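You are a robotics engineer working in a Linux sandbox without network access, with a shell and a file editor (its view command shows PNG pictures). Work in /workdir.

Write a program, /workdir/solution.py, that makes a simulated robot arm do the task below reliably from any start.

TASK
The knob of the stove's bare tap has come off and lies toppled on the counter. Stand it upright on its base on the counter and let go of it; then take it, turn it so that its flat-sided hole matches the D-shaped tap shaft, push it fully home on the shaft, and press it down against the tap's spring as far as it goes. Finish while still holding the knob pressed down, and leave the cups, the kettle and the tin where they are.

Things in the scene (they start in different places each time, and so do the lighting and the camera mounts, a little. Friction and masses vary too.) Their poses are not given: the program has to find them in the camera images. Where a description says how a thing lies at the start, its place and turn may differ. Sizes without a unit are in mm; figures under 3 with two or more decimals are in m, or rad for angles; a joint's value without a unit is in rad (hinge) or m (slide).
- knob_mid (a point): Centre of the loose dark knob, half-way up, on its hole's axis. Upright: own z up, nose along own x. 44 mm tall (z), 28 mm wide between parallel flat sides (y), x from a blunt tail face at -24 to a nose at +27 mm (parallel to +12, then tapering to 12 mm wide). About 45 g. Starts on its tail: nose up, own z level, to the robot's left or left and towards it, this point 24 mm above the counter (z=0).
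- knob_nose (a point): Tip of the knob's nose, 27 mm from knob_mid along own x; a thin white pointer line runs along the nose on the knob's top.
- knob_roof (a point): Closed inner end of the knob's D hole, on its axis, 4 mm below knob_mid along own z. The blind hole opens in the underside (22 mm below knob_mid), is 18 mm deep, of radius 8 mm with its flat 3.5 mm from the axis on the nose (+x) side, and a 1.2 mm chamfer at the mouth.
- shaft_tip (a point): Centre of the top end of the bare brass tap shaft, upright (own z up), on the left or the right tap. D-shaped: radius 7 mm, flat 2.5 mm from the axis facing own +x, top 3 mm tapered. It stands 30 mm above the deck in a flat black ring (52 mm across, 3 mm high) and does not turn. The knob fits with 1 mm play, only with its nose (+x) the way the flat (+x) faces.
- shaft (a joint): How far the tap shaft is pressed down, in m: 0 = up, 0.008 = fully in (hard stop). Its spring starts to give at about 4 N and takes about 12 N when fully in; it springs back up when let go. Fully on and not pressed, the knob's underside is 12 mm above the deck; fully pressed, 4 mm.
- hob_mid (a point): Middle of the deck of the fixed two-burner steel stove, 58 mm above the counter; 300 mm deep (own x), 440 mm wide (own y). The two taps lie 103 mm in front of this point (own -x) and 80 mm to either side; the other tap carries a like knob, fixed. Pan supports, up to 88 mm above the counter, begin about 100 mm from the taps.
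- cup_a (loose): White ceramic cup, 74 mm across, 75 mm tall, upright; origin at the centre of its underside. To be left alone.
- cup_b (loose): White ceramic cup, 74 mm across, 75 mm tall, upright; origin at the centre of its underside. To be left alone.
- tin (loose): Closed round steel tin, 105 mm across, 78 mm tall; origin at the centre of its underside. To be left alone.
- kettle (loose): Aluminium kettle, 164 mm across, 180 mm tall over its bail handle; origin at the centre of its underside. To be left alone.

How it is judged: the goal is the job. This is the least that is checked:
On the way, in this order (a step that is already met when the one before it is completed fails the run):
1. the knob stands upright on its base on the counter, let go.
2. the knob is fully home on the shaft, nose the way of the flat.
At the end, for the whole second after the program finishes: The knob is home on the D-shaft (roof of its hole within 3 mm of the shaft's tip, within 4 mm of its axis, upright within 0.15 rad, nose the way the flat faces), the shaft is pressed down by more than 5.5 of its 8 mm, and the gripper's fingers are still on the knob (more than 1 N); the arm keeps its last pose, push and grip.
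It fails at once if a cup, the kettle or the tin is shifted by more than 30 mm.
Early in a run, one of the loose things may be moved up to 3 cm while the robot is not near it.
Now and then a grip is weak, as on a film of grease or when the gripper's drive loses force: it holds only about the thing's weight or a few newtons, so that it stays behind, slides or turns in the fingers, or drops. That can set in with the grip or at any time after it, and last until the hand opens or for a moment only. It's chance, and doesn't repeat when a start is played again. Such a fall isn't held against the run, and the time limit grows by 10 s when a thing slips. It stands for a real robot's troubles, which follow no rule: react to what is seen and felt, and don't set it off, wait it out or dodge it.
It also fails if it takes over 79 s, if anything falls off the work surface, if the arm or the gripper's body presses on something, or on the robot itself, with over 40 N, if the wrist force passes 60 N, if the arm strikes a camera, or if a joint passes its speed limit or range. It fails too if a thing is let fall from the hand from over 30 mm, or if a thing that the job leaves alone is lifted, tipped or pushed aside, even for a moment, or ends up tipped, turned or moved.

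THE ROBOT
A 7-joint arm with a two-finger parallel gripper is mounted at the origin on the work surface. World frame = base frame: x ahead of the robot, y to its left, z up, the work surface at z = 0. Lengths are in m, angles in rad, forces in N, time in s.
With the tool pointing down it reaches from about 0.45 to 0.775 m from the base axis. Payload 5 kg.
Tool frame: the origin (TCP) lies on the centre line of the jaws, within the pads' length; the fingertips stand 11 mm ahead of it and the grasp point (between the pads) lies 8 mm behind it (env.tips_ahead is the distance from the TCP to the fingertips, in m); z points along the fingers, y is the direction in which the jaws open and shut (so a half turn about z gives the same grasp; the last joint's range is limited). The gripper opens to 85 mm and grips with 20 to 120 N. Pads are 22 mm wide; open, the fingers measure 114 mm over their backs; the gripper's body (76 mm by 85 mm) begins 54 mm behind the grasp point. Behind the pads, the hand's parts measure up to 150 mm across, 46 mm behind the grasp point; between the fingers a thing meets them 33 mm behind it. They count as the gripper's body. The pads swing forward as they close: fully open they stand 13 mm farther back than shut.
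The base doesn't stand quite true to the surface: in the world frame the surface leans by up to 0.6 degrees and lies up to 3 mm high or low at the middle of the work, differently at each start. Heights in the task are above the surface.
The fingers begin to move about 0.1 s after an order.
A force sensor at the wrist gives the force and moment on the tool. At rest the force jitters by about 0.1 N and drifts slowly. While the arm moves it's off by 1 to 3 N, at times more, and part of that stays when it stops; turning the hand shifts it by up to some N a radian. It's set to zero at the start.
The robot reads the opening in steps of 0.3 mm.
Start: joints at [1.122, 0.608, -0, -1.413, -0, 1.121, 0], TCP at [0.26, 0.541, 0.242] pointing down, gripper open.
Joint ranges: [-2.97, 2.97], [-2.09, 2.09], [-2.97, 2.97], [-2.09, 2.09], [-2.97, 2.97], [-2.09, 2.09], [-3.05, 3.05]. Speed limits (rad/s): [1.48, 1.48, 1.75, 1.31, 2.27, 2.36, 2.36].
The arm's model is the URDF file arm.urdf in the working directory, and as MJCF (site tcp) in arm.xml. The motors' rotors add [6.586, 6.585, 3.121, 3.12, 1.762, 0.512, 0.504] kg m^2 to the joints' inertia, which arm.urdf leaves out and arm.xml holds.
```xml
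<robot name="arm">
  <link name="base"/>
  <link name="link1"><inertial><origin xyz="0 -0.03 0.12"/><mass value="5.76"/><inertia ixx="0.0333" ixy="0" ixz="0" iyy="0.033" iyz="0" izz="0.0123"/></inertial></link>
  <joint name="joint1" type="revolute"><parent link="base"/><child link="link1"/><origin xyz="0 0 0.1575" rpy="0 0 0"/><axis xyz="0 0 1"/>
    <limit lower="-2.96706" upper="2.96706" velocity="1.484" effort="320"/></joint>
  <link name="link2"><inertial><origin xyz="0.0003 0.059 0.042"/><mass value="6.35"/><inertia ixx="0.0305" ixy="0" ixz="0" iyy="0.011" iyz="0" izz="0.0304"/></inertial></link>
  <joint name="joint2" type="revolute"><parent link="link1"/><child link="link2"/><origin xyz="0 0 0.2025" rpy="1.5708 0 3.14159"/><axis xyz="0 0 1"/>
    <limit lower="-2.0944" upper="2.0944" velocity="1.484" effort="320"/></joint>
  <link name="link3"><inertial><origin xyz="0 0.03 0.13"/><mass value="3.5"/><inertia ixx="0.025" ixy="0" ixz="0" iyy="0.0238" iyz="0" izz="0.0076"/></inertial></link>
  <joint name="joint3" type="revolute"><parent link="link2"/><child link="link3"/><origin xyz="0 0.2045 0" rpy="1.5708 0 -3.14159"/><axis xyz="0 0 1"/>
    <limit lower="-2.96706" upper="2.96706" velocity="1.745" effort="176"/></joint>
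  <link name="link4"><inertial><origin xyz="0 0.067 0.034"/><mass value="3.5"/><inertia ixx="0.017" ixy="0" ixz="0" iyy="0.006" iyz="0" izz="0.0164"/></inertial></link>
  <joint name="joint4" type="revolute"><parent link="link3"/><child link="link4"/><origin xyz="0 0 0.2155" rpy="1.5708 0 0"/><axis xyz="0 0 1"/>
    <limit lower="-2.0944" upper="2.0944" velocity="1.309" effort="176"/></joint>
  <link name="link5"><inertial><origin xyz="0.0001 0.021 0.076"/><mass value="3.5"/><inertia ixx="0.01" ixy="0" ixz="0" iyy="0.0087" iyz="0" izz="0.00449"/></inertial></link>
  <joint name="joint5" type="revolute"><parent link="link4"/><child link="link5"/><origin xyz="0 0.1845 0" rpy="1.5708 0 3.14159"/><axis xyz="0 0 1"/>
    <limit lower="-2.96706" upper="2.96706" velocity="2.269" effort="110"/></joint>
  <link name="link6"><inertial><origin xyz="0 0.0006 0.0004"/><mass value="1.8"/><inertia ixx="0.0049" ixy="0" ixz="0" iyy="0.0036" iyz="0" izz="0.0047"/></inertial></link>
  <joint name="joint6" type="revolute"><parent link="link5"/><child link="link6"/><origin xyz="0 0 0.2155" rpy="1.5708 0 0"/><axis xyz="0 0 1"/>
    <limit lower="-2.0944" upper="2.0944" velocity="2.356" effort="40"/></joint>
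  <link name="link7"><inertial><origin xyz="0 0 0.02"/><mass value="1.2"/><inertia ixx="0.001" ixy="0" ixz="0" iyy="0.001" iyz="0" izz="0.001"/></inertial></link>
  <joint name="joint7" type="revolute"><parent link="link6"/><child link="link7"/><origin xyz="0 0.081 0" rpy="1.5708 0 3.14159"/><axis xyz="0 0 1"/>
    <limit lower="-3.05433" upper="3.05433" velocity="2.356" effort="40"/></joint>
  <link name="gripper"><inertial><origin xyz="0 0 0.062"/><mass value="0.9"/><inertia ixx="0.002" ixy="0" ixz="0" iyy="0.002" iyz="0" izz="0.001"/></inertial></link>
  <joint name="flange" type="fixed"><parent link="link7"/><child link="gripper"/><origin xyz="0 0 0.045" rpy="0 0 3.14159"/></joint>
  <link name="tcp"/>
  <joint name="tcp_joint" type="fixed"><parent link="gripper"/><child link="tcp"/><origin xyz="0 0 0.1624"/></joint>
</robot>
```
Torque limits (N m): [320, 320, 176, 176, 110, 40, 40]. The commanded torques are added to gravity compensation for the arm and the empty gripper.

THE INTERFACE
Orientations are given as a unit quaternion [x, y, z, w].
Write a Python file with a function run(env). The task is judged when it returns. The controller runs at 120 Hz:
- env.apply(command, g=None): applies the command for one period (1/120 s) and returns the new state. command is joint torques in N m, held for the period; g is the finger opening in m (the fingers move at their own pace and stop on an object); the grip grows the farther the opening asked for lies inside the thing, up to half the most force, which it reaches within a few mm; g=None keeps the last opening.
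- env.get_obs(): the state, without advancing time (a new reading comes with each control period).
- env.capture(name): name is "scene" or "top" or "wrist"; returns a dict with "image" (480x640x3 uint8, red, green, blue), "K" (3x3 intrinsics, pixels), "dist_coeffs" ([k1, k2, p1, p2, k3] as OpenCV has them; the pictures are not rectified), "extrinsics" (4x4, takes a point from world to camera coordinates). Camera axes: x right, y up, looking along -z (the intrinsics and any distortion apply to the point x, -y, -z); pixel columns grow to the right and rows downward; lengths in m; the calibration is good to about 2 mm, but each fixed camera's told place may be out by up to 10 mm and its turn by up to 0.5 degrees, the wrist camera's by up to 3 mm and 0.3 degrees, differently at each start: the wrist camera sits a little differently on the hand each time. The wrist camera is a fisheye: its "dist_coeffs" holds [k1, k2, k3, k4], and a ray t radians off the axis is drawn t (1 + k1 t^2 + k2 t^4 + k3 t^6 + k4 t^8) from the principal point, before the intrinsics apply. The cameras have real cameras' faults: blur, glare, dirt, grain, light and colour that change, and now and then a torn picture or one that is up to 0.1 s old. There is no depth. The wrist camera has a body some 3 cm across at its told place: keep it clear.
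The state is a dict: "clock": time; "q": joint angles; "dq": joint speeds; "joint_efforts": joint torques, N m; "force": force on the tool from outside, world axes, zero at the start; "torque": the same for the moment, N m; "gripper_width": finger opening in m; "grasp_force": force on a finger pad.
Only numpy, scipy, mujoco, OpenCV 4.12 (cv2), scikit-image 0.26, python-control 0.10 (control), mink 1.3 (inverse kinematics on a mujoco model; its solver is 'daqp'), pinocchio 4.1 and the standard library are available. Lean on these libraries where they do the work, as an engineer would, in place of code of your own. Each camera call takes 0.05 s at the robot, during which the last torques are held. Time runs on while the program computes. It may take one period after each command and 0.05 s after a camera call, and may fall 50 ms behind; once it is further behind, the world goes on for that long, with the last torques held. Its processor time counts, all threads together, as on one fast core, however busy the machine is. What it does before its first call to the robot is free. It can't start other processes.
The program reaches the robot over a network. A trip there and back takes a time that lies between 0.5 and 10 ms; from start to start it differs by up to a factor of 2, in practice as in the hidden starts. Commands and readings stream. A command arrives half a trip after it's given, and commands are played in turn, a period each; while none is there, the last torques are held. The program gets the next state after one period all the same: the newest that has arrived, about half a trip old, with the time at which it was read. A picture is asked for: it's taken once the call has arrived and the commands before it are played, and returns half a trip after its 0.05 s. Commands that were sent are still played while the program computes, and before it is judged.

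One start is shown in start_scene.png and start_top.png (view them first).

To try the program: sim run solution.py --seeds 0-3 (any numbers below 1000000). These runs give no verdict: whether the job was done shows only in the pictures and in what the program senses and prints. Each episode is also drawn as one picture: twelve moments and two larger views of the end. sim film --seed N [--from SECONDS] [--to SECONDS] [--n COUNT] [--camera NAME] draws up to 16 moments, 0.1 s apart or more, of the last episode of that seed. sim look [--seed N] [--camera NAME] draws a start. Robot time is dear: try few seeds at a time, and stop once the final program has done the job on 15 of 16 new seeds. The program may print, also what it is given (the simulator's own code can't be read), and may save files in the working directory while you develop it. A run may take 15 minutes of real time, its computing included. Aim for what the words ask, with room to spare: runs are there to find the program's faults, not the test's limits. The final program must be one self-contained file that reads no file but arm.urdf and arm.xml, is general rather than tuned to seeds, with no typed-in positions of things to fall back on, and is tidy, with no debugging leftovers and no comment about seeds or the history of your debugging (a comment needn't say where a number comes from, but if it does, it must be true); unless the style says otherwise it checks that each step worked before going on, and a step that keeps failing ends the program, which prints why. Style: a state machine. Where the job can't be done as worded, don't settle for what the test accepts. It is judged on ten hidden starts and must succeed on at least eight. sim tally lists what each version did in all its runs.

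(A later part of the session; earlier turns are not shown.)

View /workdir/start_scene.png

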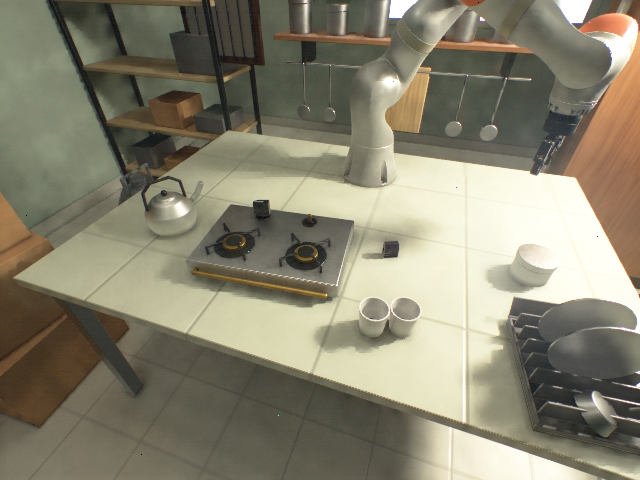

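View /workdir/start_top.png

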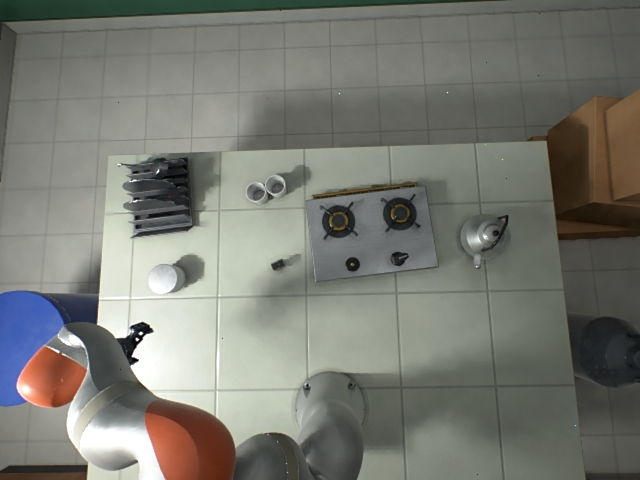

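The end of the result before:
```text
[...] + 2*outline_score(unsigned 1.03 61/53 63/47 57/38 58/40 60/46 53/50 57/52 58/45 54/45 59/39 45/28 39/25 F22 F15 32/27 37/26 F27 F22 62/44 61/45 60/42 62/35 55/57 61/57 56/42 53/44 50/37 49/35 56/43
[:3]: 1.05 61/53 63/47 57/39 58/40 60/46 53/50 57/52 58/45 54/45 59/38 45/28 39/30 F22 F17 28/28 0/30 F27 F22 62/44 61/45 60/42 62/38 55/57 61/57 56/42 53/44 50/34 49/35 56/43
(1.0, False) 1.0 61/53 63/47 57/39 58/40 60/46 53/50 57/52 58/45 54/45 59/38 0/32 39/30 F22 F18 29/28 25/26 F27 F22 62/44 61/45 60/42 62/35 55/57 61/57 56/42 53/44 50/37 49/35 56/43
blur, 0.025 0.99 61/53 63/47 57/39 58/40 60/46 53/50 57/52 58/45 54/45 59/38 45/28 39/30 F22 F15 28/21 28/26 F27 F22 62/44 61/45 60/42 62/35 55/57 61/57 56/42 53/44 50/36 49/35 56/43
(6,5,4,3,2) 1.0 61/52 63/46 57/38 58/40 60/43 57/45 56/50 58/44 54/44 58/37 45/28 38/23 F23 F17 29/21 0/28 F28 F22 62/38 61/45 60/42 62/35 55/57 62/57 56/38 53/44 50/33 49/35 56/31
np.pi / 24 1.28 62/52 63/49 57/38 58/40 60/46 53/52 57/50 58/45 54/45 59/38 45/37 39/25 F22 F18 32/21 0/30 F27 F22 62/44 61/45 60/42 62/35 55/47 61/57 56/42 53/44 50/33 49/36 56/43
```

```bash
cd /workdir; sed -i 's/score = score + outline_score(signed, grid, shape) + outline_score(unsigned, grid, shape, False)/score += outline_score(signed, grid, shape) + 2 * outline_score(unsigned, grid, shape, False)/; s/(9, 7, 5, 4, 3, 2), tick)/(7, 5, 4, 3, 2), tick)/' solution.py; python - <<'E'
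import sys;sys.path.insert(0,'/tmp')
from off import *
import solution as S,inspect
exec(inspect.getsource(S.find_knob).replace("    return max(found,","    return found\n    return max(found,"),S.__dict__)
T=[]
for s in (3,8):
  for n,a,r in load(s)[1]:
    if n=='find_knob' and r[-1].R[2,0]>.5:
        F=sorted(S.find_knob(*a),key=lambda s:-(s.fit + 0.1 * s.pointer + 0.06 * s.expected));print(s)
        for f in F[:4]: print(round(f.fit,2),round(f.pointer,1),f.expected,f.pose.p*1e3,f.pose.R[2],f.pose.R[:,2])
        for v in a[0]: T.append(draw(v,knob_outline(v,F[0].pose)[0],80))
sheet(T,4)
E
```

View /tmp/T.png

```text
3
0.55 1.0 True [601.19 355.83  19.17] [ 1.  0. -0.] [-0.11  0.99 -0.  ]
0.55 -0.2 False [601.19 355.83  19.17] [1. 0. 0.] [ 0.11 -0.99  0.  ]
0.45 0.0 False [601.21 354.5   14.19] [ 0.  0. -1.] [-0. -0. -1.]
0.4 0.0 False [600.64 355.66  17.74] [ 0.  0. -1.] [ 0.  0. -1.]
3
0.57 1.0 True [532.18 274.    20.69] [ 1.  0. -0.] [-0.1   0.99 -0.  ]
0.57 -0.2 False [532.18 274.    20.69] [1. 0. 0.] [ 0.1  -0.99  0.  ]
0.5 0.0 False [532.93 270.14  12.07] [ 0.  0. -1.] [-0. -0. -1.]
0.41 0.0 False [532.27 273.45  16.77] [ 0.  0. -1.] [ 0.  0. -1.]
8
0.55 1.0 True [551.7  411.24  21.46] [ 1.  0. -0.] [ 0.01  1.   -0.  ]
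0.57 0.0 False [551.72 407.43  12.11] [ 0.  0. -1.] [-0.  0. -1.]
0.55 -0.2 False [551.7  411.24  21.46] [1. 0. 0.] [-0.01 -1.    0.  ]
0.57 -0.9 False [551.72 407.43  12.11] [0. 0. 1.] [0. 0. 1.]
8
0.58 1.0 True [528.21 312.78  20.19] [ 1.  0. -0.] [ 0.01  1.   -0.  ]
0.58 -0.1 False [528.21 312.78  20.19] [1. 0. 0.] [-0.01 -1.    0.  ]
0.57 0.0 False [528.35 308.69  11.1 ] [ 0.  0. -1.] [-0.  0. -1.]
0.57 -0.8 False [528.35 308.69  11.1 ] [0. 0. 1.] [0. 0. 1.]
```

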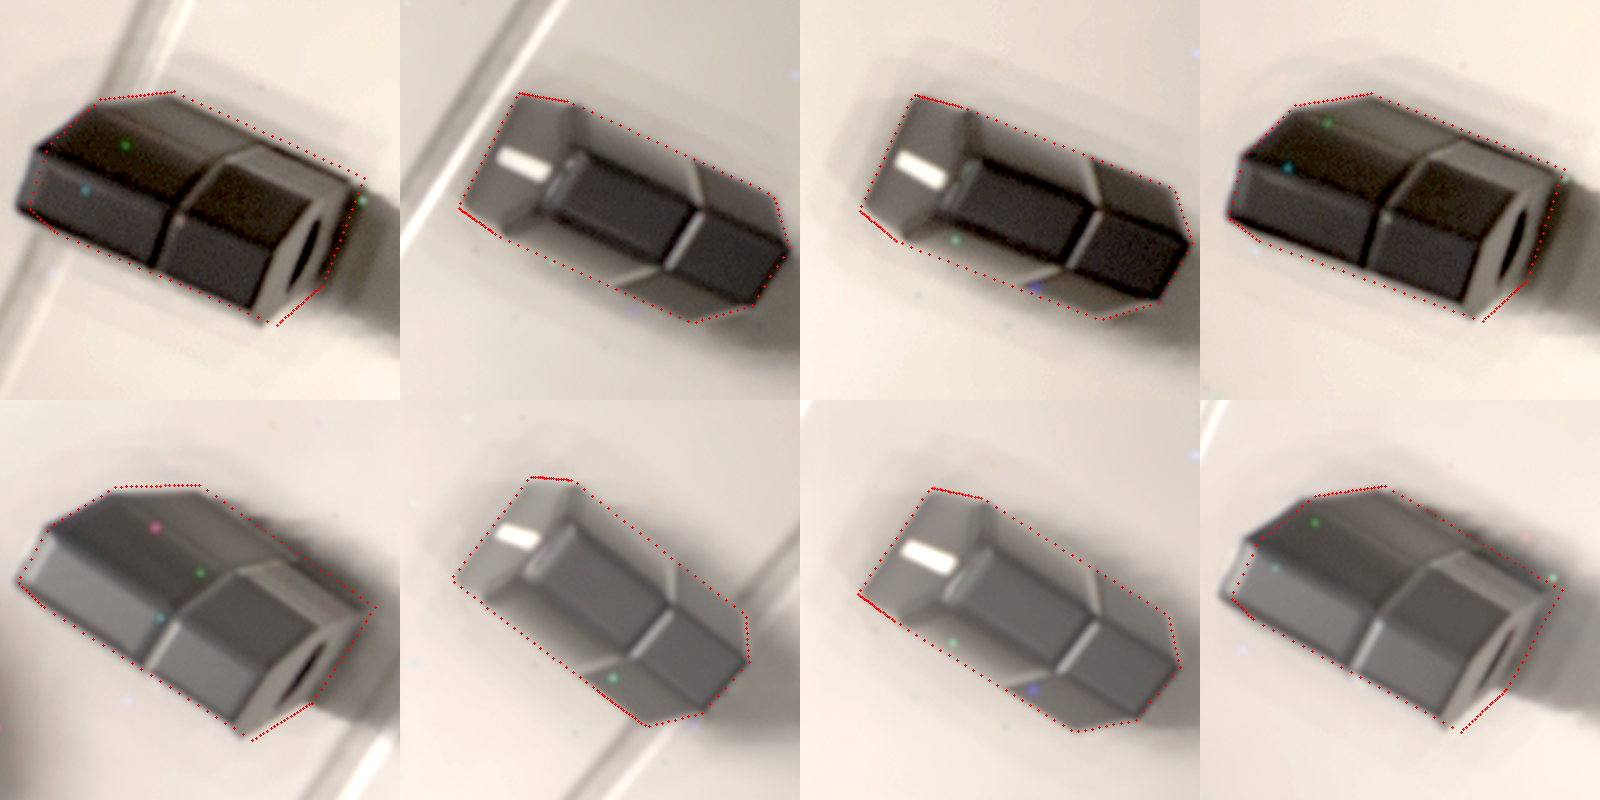

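```bash
cd /workdir; python - <<'E'
import sys;sys.path.insert(0,'/tmp')
from ed import Ed
r=Ed()
r("    return max(found, key=lambda s: s.fit + 0.1 * s.pointer + 0.06 * s.expected)","""    return max(found, key=lambda s: (s.fit + 0.1 * s.pointer + 0.06 * s.expected
                                     - ((floor_under(s.pose) - floor) / 0.035) ** 2))""")
r.cut("        views, deck = self.fixed_views()","        self.expected = AS",'''        views, beside_stove = self.fixed_views(), ~self.on_deck(BENCH.xy, 0.015) & (REACH > 0.3)
        clutter = find_clutter(views, beside_stove, self.tick)
        spots = self.knob_spots(views, self.counter) * beside_stove * np.where(clutter, 0.5, 1)
        if self.grip_width is not None:
            spots += self.knob_spots(views, self.counter + DECK_HEIGHT, self.bare_deck) * self.on_deck(BENCH.xy, 0)
        for xy in self.wrong_spots:
            spots[BENCH.distance(xy) < 0.06] *= 0.6
        darkness, xy = BENCH.peak(spots * (REACH < 0.83))
        if darkness < 0.25:
            raise StepFailed("the fixed cameras do not show the knob", self.stand_aside)
        heights = self.stove_heights()
        for (radius, height), count in ((CUP, 2), (TIN, 1)):
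            apart = beside_stove & (BENCH.distance(xy) > radius + 0.01)
            for centre in find_rims(views, radius, height, count, apart, self.tick):
                heights = np.maximum(heights, height * (BENCH.distance(centre) < radius))
        self.planner.set_map(heights, find_clutter(views, beside_stove & (heights == 0), self.tick))
''')
r("seen.fit > 0.35 and (","seen.fit > 0.4 and (");r("if seen.fit > 0.2:","if seen.fit > 0.25:")
r.save()
E
for s in $(seq 16 47); do sim run probe0.py --seeds $s | grep '^    \[' | tr -d '\n'; mv data/p0_* data/s$s.pkl; done
cat > /tmp/t8.py <<'E'
import sys;sys.path.insert(0,'/tmp')
from off import *
import solution as S
from multiprocessing import Pool
class Env:
    def __init__(s,d): s.d={c['name']:c for c in d};s.o=d[0]['obs']
    def get_obs(s): return s.o
    def apply(s,*a): return s.o
    def capture(s,n): return s.d[n]
def one(s):
    j=Job(Env(pickle.load(open(f'data/s{s}.pkl','rb'))));j.arm.step=lambda *a:0
    try:
        j.survey();b=[bareness(j.bare_deck,place(j.stove,t)) for t in j.taps]
        j.shaft=Pose(place(j.stove,j.taps[0])+.03*Z,np.eye(3));j.search_knob()
    except StepFailed as e: print(s,e);return np.zeros((300,480,3),'u1')
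    sp=j.knob_spots(j.bare_deck,0)*~j.on_deck(BENCH.xy,.015)*(REACH<.83)*(REACH>.3);pk=[p[0] for p in BENCH.peaks(sp,2,.06)]
    res=''
    for a in (1.57,2.0,2.4,2.75):
        k=resting(j.knob.p,turn(a-np.pi)@turn(-np.pi/2,Y),0);t=time.time()
        res+=' roll' if j.planner.roll(k,.025) else ' shift' if j.planner.shift(k,0) else ' NONE';res+=f'{time.time()-t:.1f}'
    print(s,np.array(b),np.array(pk),j.knob.p[:2],res)
    v=j.bare_deck[0];im=(v.plan(BENCH,0.05,v.rgb)*150).clip(0,255).astype('u1');im=cv2.resize(im,None,fx=1.5,fy=1.5)[:480,:480].copy()
    m=cv2.resize(j.planner.maps[.025],None,fx=1.5,fy=1.5,interpolation=0)
    for th,col in((0,(0,255,0)),(.15,(255,0,255))): cv2.drawContours(im,cv2.findContours((m>th).astype('u1'),1,1)[0],-1,col)
    for p,col in((j.knob.p,(255,0,0)),(j.shaft.p,(255,255,0))): cv2.circle(im,((p[:2]-BENCH.origin)/BENCH.step*1.5)[::-1].astype(int),12,col)
    return im[::-1,::-1][100:340]
T=Pool(4).map(one,range(int(sys.argv[1]),int(sys.argv[2])));sheet(T,4)
E
echo; OMP_NUM_THREADS=1 OPENBLAS_NUM_THREADS=1 python /tmp/t8.py 16 48 | sort -n
```

View /tmp/T.png

```text
    [94, 103, 93]    [96, 117, 19]    [125, 89, 15]    [61, 115, 10]    [81, 65, 4]    [80, 68, 4]    [84, 104, 5]    [72, 82, 168]    [46, 98, 131]    [76, 72, 49]    [80, 87, 118]    [87, 132, 129]    [46, 110, 57]    [69, 130, 96]    [72, 120, 83]    [85, 122, 7]    [38, 112, 25]    [69, 93, 48]    [77, 74, 118]    [74, 134, 146]    [93, 122, 86]    [129, 76, 73]    [70, 150, 17]    [86, 72, 90]    [104, 99, 82]    [86, 77, 13]    [52, 124, 134]    [67, 67, 83]    [85, 123, 15]    [90, 108, 137]    [36, 98, 120]    [35, 75, 57]
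16 [0.44 0.15] [0.93 0.45] [0.49 0.22]  roll0.0 roll0.0 roll0.0 roll0.0
17 [0.49 0.11] [1.03 0.5 ] [0.49 0.35]  roll0.0 roll0.0 roll0.0 roll0.0
18 [0.47 0.12] [1.03 0.49] [0.47 0.38]  shift0.0 shift0.0 shift0.0 shift0.0
19 [0.52 0.14] [1.05 0.45] [0.44 0.39]  shift0.0 shift0.0 roll0.0 roll0.0
20 [0.61 0.09] [1.24 0.69] [0.39 0.27]  roll0.0 roll0.0 roll0.0 shift0.3
21 [0.5  0.15] [0.77 0.36] [0.42 0.35]  roll0.0 roll0.0 roll0.0 roll0.0
22 [0.58 0.14] [0.62 0.42] [0.39 0.19]  roll0.0 roll0.0 roll0.1 shift0.1
23 [0.58 0.17] [1.1  0.63] [0.57 0.23]  roll0.0 roll0.0 roll0.0 roll0.0
24 [0.64 0.17] [1.38 0.6 ] [0.38 0.4 ]  roll0.0 roll0.0 roll0.0 roll0.0
25 [0.44 0.12] [0.84 0.58] [0.54 0.14]  roll0.0 roll0.0 roll0.0 shift0.1
26 [0.57 0.14] [1.24 0.53] [0.43 0.27]  roll0.0 roll0.0 roll0.0 roll0.0
27 [0.47 0.11] [0.98 0.7 ] [0.45 0.24]  roll0.0 roll0.0 roll0.0 roll0.0
28 [0.55 0.16] [1.1  0.71] [0.58 0.37]  shift0.0 shift0.0 shift0.0 shift0.0
29 [0.48 0.21] [1.03 0.52] [0.53 0.17]  roll0.0 roll0.0 roll0.0 shift0.4
30 [0.55 0.11] [1.2  0.49] [0.41 0.39]  roll0.0 roll0.0 roll0.0 roll0.0
31 [0.5  0.16] [1.1  0.45] [0.54 0.29]  roll0.0 roll0.0 roll0.0 roll0.0
32 [0.53 0.12] [0.89 0.5 ] [0.54 0.23]  roll0.0 roll0.0 roll0.0 roll0.0
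33 [0.52 0.09] [1.31 0.5 ] [0.57 0.29]  roll0.0 roll0.0 roll0.0 roll0.0
34 [0.63 0.26] [1.06 0.54] [0.39 0.31]  roll0.0 roll0.0 roll0.0 roll0.0
35 [0.52 0.09] [1.12 0.47] [0.49 0.14]  roll0.0 roll0.0 roll0.0 shift0.2
36 [0.46 0.11] [1.11 0.5 ] [0.66 0.22]  shift0.0 NONE0.0 NONE0.0 NONE0.0
37 [0.5  0.09] [0.99 0.47] [0.55 0.32]  roll0.0 roll0.0 roll0.0 roll0.0
38 [0.49 0.14] [0.98 0.67] [0.53 0.38]  shift0.0 shift0.0 shift0.0 shift0.0
39 [0.51 0.12] [1.18 0.53] [0.47 0.3 ]  roll0.0 roll0.0 roll0.0 roll0.0
40 [0.46 0.11] [0.87 0.37] [0.41 0.28]  roll0.0 roll0.0 roll0.0 roll0.0
41 [0.51 0.09] [1.05 0.5 ] [0.54 0.38]  shift0.0 roll0.0 roll0.0 roll0.0
42 [0.54 0.11] [1.02 0.51] [0.54 0.21]  roll0.0 roll0.0 roll0.0 roll0.0
43 [0.56 0.13] [1.29 0.46] [0.48 0.22]  roll0.0 roll0.0 roll0.0 roll0.0
44 [0.44 0.15] [0.64 0.38] [0.56 0.21]  roll0.0 roll0.0 roll0.0 roll0.0
45 [0.65 0.16] [1.17 0.45] [0.41 0.32]  roll0.0 roll0.0 roll0.0 roll0.0
46 [0.57 0.11] [1.4  0.72] [0.42 0.22]  roll0.0 roll0.0 roll0.0 shift0.5
47 [0.65 0.11] [1.11 0.72] [0.55 0.33]  roll0.0 roll0.0 roll0.0 roll0.0
```

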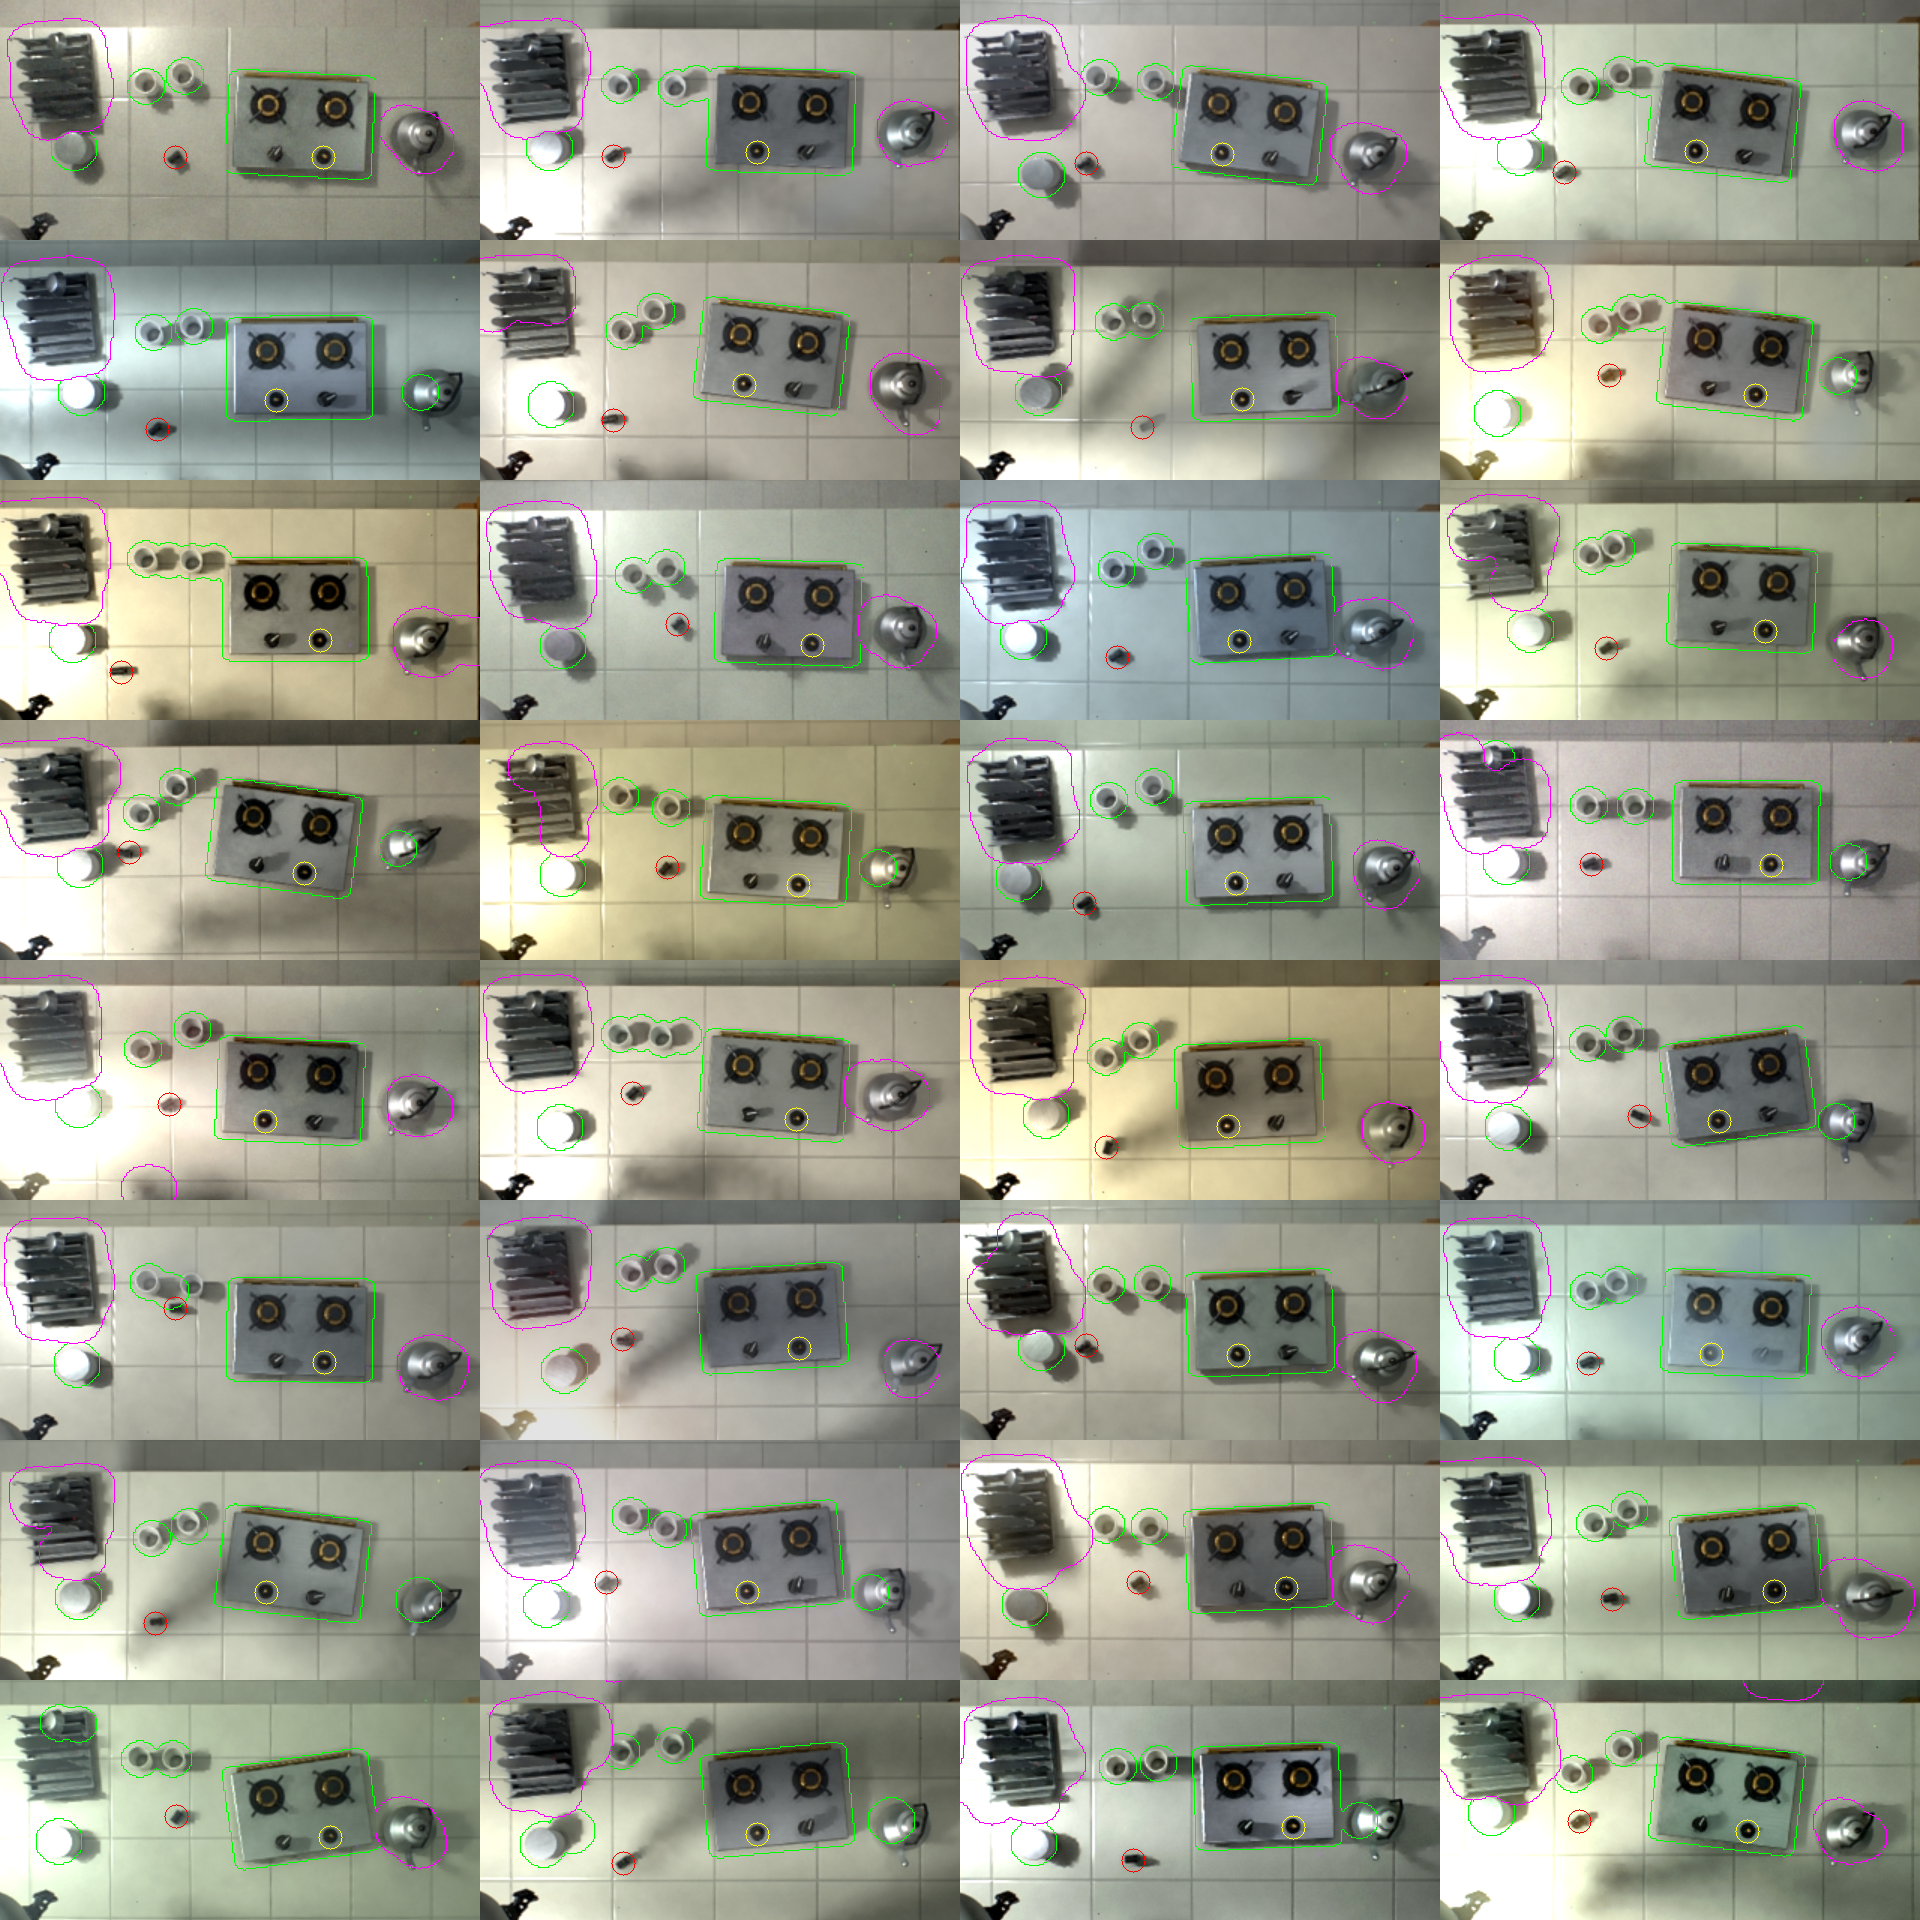

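```bash
cd /workdir; python - <<'E'
import sys;sys.path.insert(0,'/tmp')
from ed import Ed
r=Ed()
r.cut("def find_rims","def find_ring",'''def find_cups(views, allowed, tick):
    """The two likeliest cups, by their light rims, and any places that are nearly as likely."""
    scores, (radius, height) = [], CUP
    for view in views:
        tick()
        field = edge_field(view.plan(BENCH, height), 0.6, 0.02)
        scores.append(outline_score(field, BENCH, [circle(radius - 0.008), circle(radius + 0.003)[::-1]]))
    return likeliest(scores, allowed, 2, radius)


def find_tin(views, allowed, tick):
    """The likeliest place of the tin, by the edge of its lid, and any that are nearly as likely."""
    scores, (radius, height) = [], TIN
    for view in views:
        tick()
        field = edge_field(view.plan(BENCH, height), 0.8, 0.02, signed=False)
        scores.append(outline_score(field, BENCH, [circle(radius)], signed=False))
    return likeliest(scores, allowed, 1, radius)


def likeliest(scores, allowed, count, radius):
    both = scores[0] + cv2.dilate(scores[1], BENCH.disc(0.02))
    found = BENCH.peaks(both * allowed, count + 2, 1.6 * radius)
    return [xy for score, xy in found if score > 0.85 * found[count - 1][0]]


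def find_clutter(views, allowed, tick):
    """Wide areas that are full of edges in both pictures, such as the kettle or a dish rack."""
    busy = 1.0
    for view in views:
        tick()
        busy = busy * cv2.blur(np.linalg.norm(edge_field(view.plan(BENCH, 0.04)), axis=-1), (21, 21))
    cores = cv2.erode(((busy > 0.32 ** 2) & allowed).astype(np.uint8), BENCH.disc(0.08))
    return cv2.dilate(cores, BENCH.disc(0.055)) > 0


''')
r.cut("        heights = self.stove_heights()\n        for (radius","        self.expected = AS",'''        heights, unexplained = self.stove_heights(), beside_stove
        for find, (radius, height), count in ((find_cups, CUP, 2), (find_tin, TIN, 1)):
            for i, centre in enumerate(find(views, beside_stove & (BENCH.distance(xy) > radius + 0.01), self.tick)):
                covered = BENCH.distance(centre) < radius
                heights = np.maximum(heights, height * covered)
                unexplained = unexplained & ~(covered & (i < count))
        self.planner.set_map(heights, find_clutter(views, unexplained, self.tick))
''')
r("""                if q is not None:
                    grips.append((self.travel_time(q) + penalty, grip))""","""                if q is not None:
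                    cramped = self.clearance([grip], self.USUAL) < 0
                    grips.append((self.travel_time(q) + penalty + 2 * cramped, grip))""")
r("""        needed = min(self.clearance([start, goal], self.USUAL, load), 0.01) - 0.002
""","")
r("self.USUAL, load) > needed:","self.USUAL, load) > 0:")
r.cut("    def travel(self","    def view_of",'''    def travel(self, goal):
        """Move the hand over the things; near one of them it leaves and arrives straight up and down."""
        arm = self.arm
        arm.stiffen()
        start = arm.fk(arm.target)
        if self.above_things(start) is not start:
            arm.line(self.above_things(start))
        arrival = self.above_things(goal)
        arm.follow(self.planner.route(arrival, self.load()), 0.7)
        if arrival is not goal:
            arm.line(goal)

    def load(self):
        return np.zeros((0, 3)) if self.in_hand is None else place(self.in_hand, KNOB_CORNERS)

    def above_things(self, hand):
        """This pose of the hand, raised only if it is not well clear of the map."""
        clearance = self.planner.clearance([hand], Planner.USUAL, self.load())
        return hand if clearance > 0.002 else raised(hand, 0.005 - clearance)

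''')
r("""        hand = raised(hand, max(-self.planner.clearance([hand], Planner.USUAL), 0))
""","");r("        self.travel(hand)\n","        self.travel(self.above_things(hand))\n")
r.save()
E
OMP_NUM_THREADS=1 OPENBLAS_NUM_THREADS=1 python /tmp/t8.py 16 48 | sort -n | grep -v 'roll0.0 roll0.0 roll0.0'; cp /tmp/T.png /tmp/W.png;  OMP_NUM_THREADS=1 OPENBLAS_NUM_THREADS=1 python /tmp/t8.py 0 16 | sort -n
```

View /tmp/W.png

View /tmp/T.png

```text
18 [0.47 0.12] [1.03 0.49] [0.47 0.38]  shift0.0 shift0.0 shift0.0 shift0.0
19 [0.52 0.14] [1.05 0.45] [0.44 0.39]  shift0.0 shift0.0 roll0.0 roll0.0
22 [0.58 0.14] [0.62 0.42] [0.39 0.19]  roll0.0 roll0.0 roll0.1 shift0.1
28 [0.55 0.16] [1.1  0.71] [0.58 0.37]  shift0.0 shift0.0 shift0.0 shift0.0
36 [0.46 0.11] [1.11 0.5 ] [0.66 0.22]  shift0.0 shift0.0 roll0.0 roll0.0
37 [0.5  0.09] [0.99 0.47] [0.55 0.32]  shift0.2 shift0.0 shift0.0 shift0.0
38 [0.49 0.14] [0.98 0.67] [0.52 0.36]  shift0.0 shift0.0 roll0.0 roll0.0
0 [0.54 0.19] [0.7  0.45] [0.56 0.42]  shift0.0 shift0.0 shift0.0 shift0.0
1 [0.52 0.11] [0.97 0.58] [0.54 0.26]  roll0.0 roll0.0 roll0.0 roll0.0
2 [0.55 0.18] [1.24 0.59] [0.55 0.36]  shift0.0 roll0.0 roll0.0 roll0.0
3 [0.6  0.11] [0.84 0.45] [0.58 0.35]  shift0.0 roll0.0 roll0.0 roll0.0
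4 [0.51 0.14] [1.04 0.6 ] [0.57 0.32]  shift0.0 shift0.0 roll0.0 roll0.0
5 [0.53 0.23] [0.94 0.5 ] [0.52 0.23]  roll0.0 roll0.0 roll0.0 roll0.0
6 [0.59 0.14] [0.79 0.61] [ 0.77 -0.06]  NONE0.0 NONE0.0 NONE0.0 NONE0.0
7 [0.53 0.1 ] [1.16 0.45] [0.42 0.22]  roll0.0 roll0.0 roll0.0 shift0.0
8 [0.55 0.15] [1.17 0.48] [0.54 0.39]  shift0.0 roll0.0 roll0.0 roll0.0
9 [0.47 0.14] [1.08 0.54] [0.46 0.27]  roll0.0 roll0.0 roll0.0 roll0.0
10 [0.47 0.08] [1.12 0.42] [0.58 0.38]  shift0.0 shift0.0 shift0.0 shift0.0
11 [0.5 0.1] [0.87 0.37] [0.4  0.33]  roll0.0 roll0.0 roll0.0 roll0.0
12 [0.45 0.11] [0.9  0.64] [0.4 0.3]  roll0.0 roll0.0 roll0.0 roll0.0
13 [0.48 0.11] [0.93 0.57] [0.47 0.22]  roll0.0 roll0.0 roll0.0 shift0.0
14 [0.5  0.23] [1.16 0.61] [0.45 0.35]  roll0.0 roll0.0 roll0.0 roll0.0
15 [0.51 0.13] [1.17 0.49] [0.55 0.21]  roll0.0 roll0.0 roll0.0 roll0.0
```

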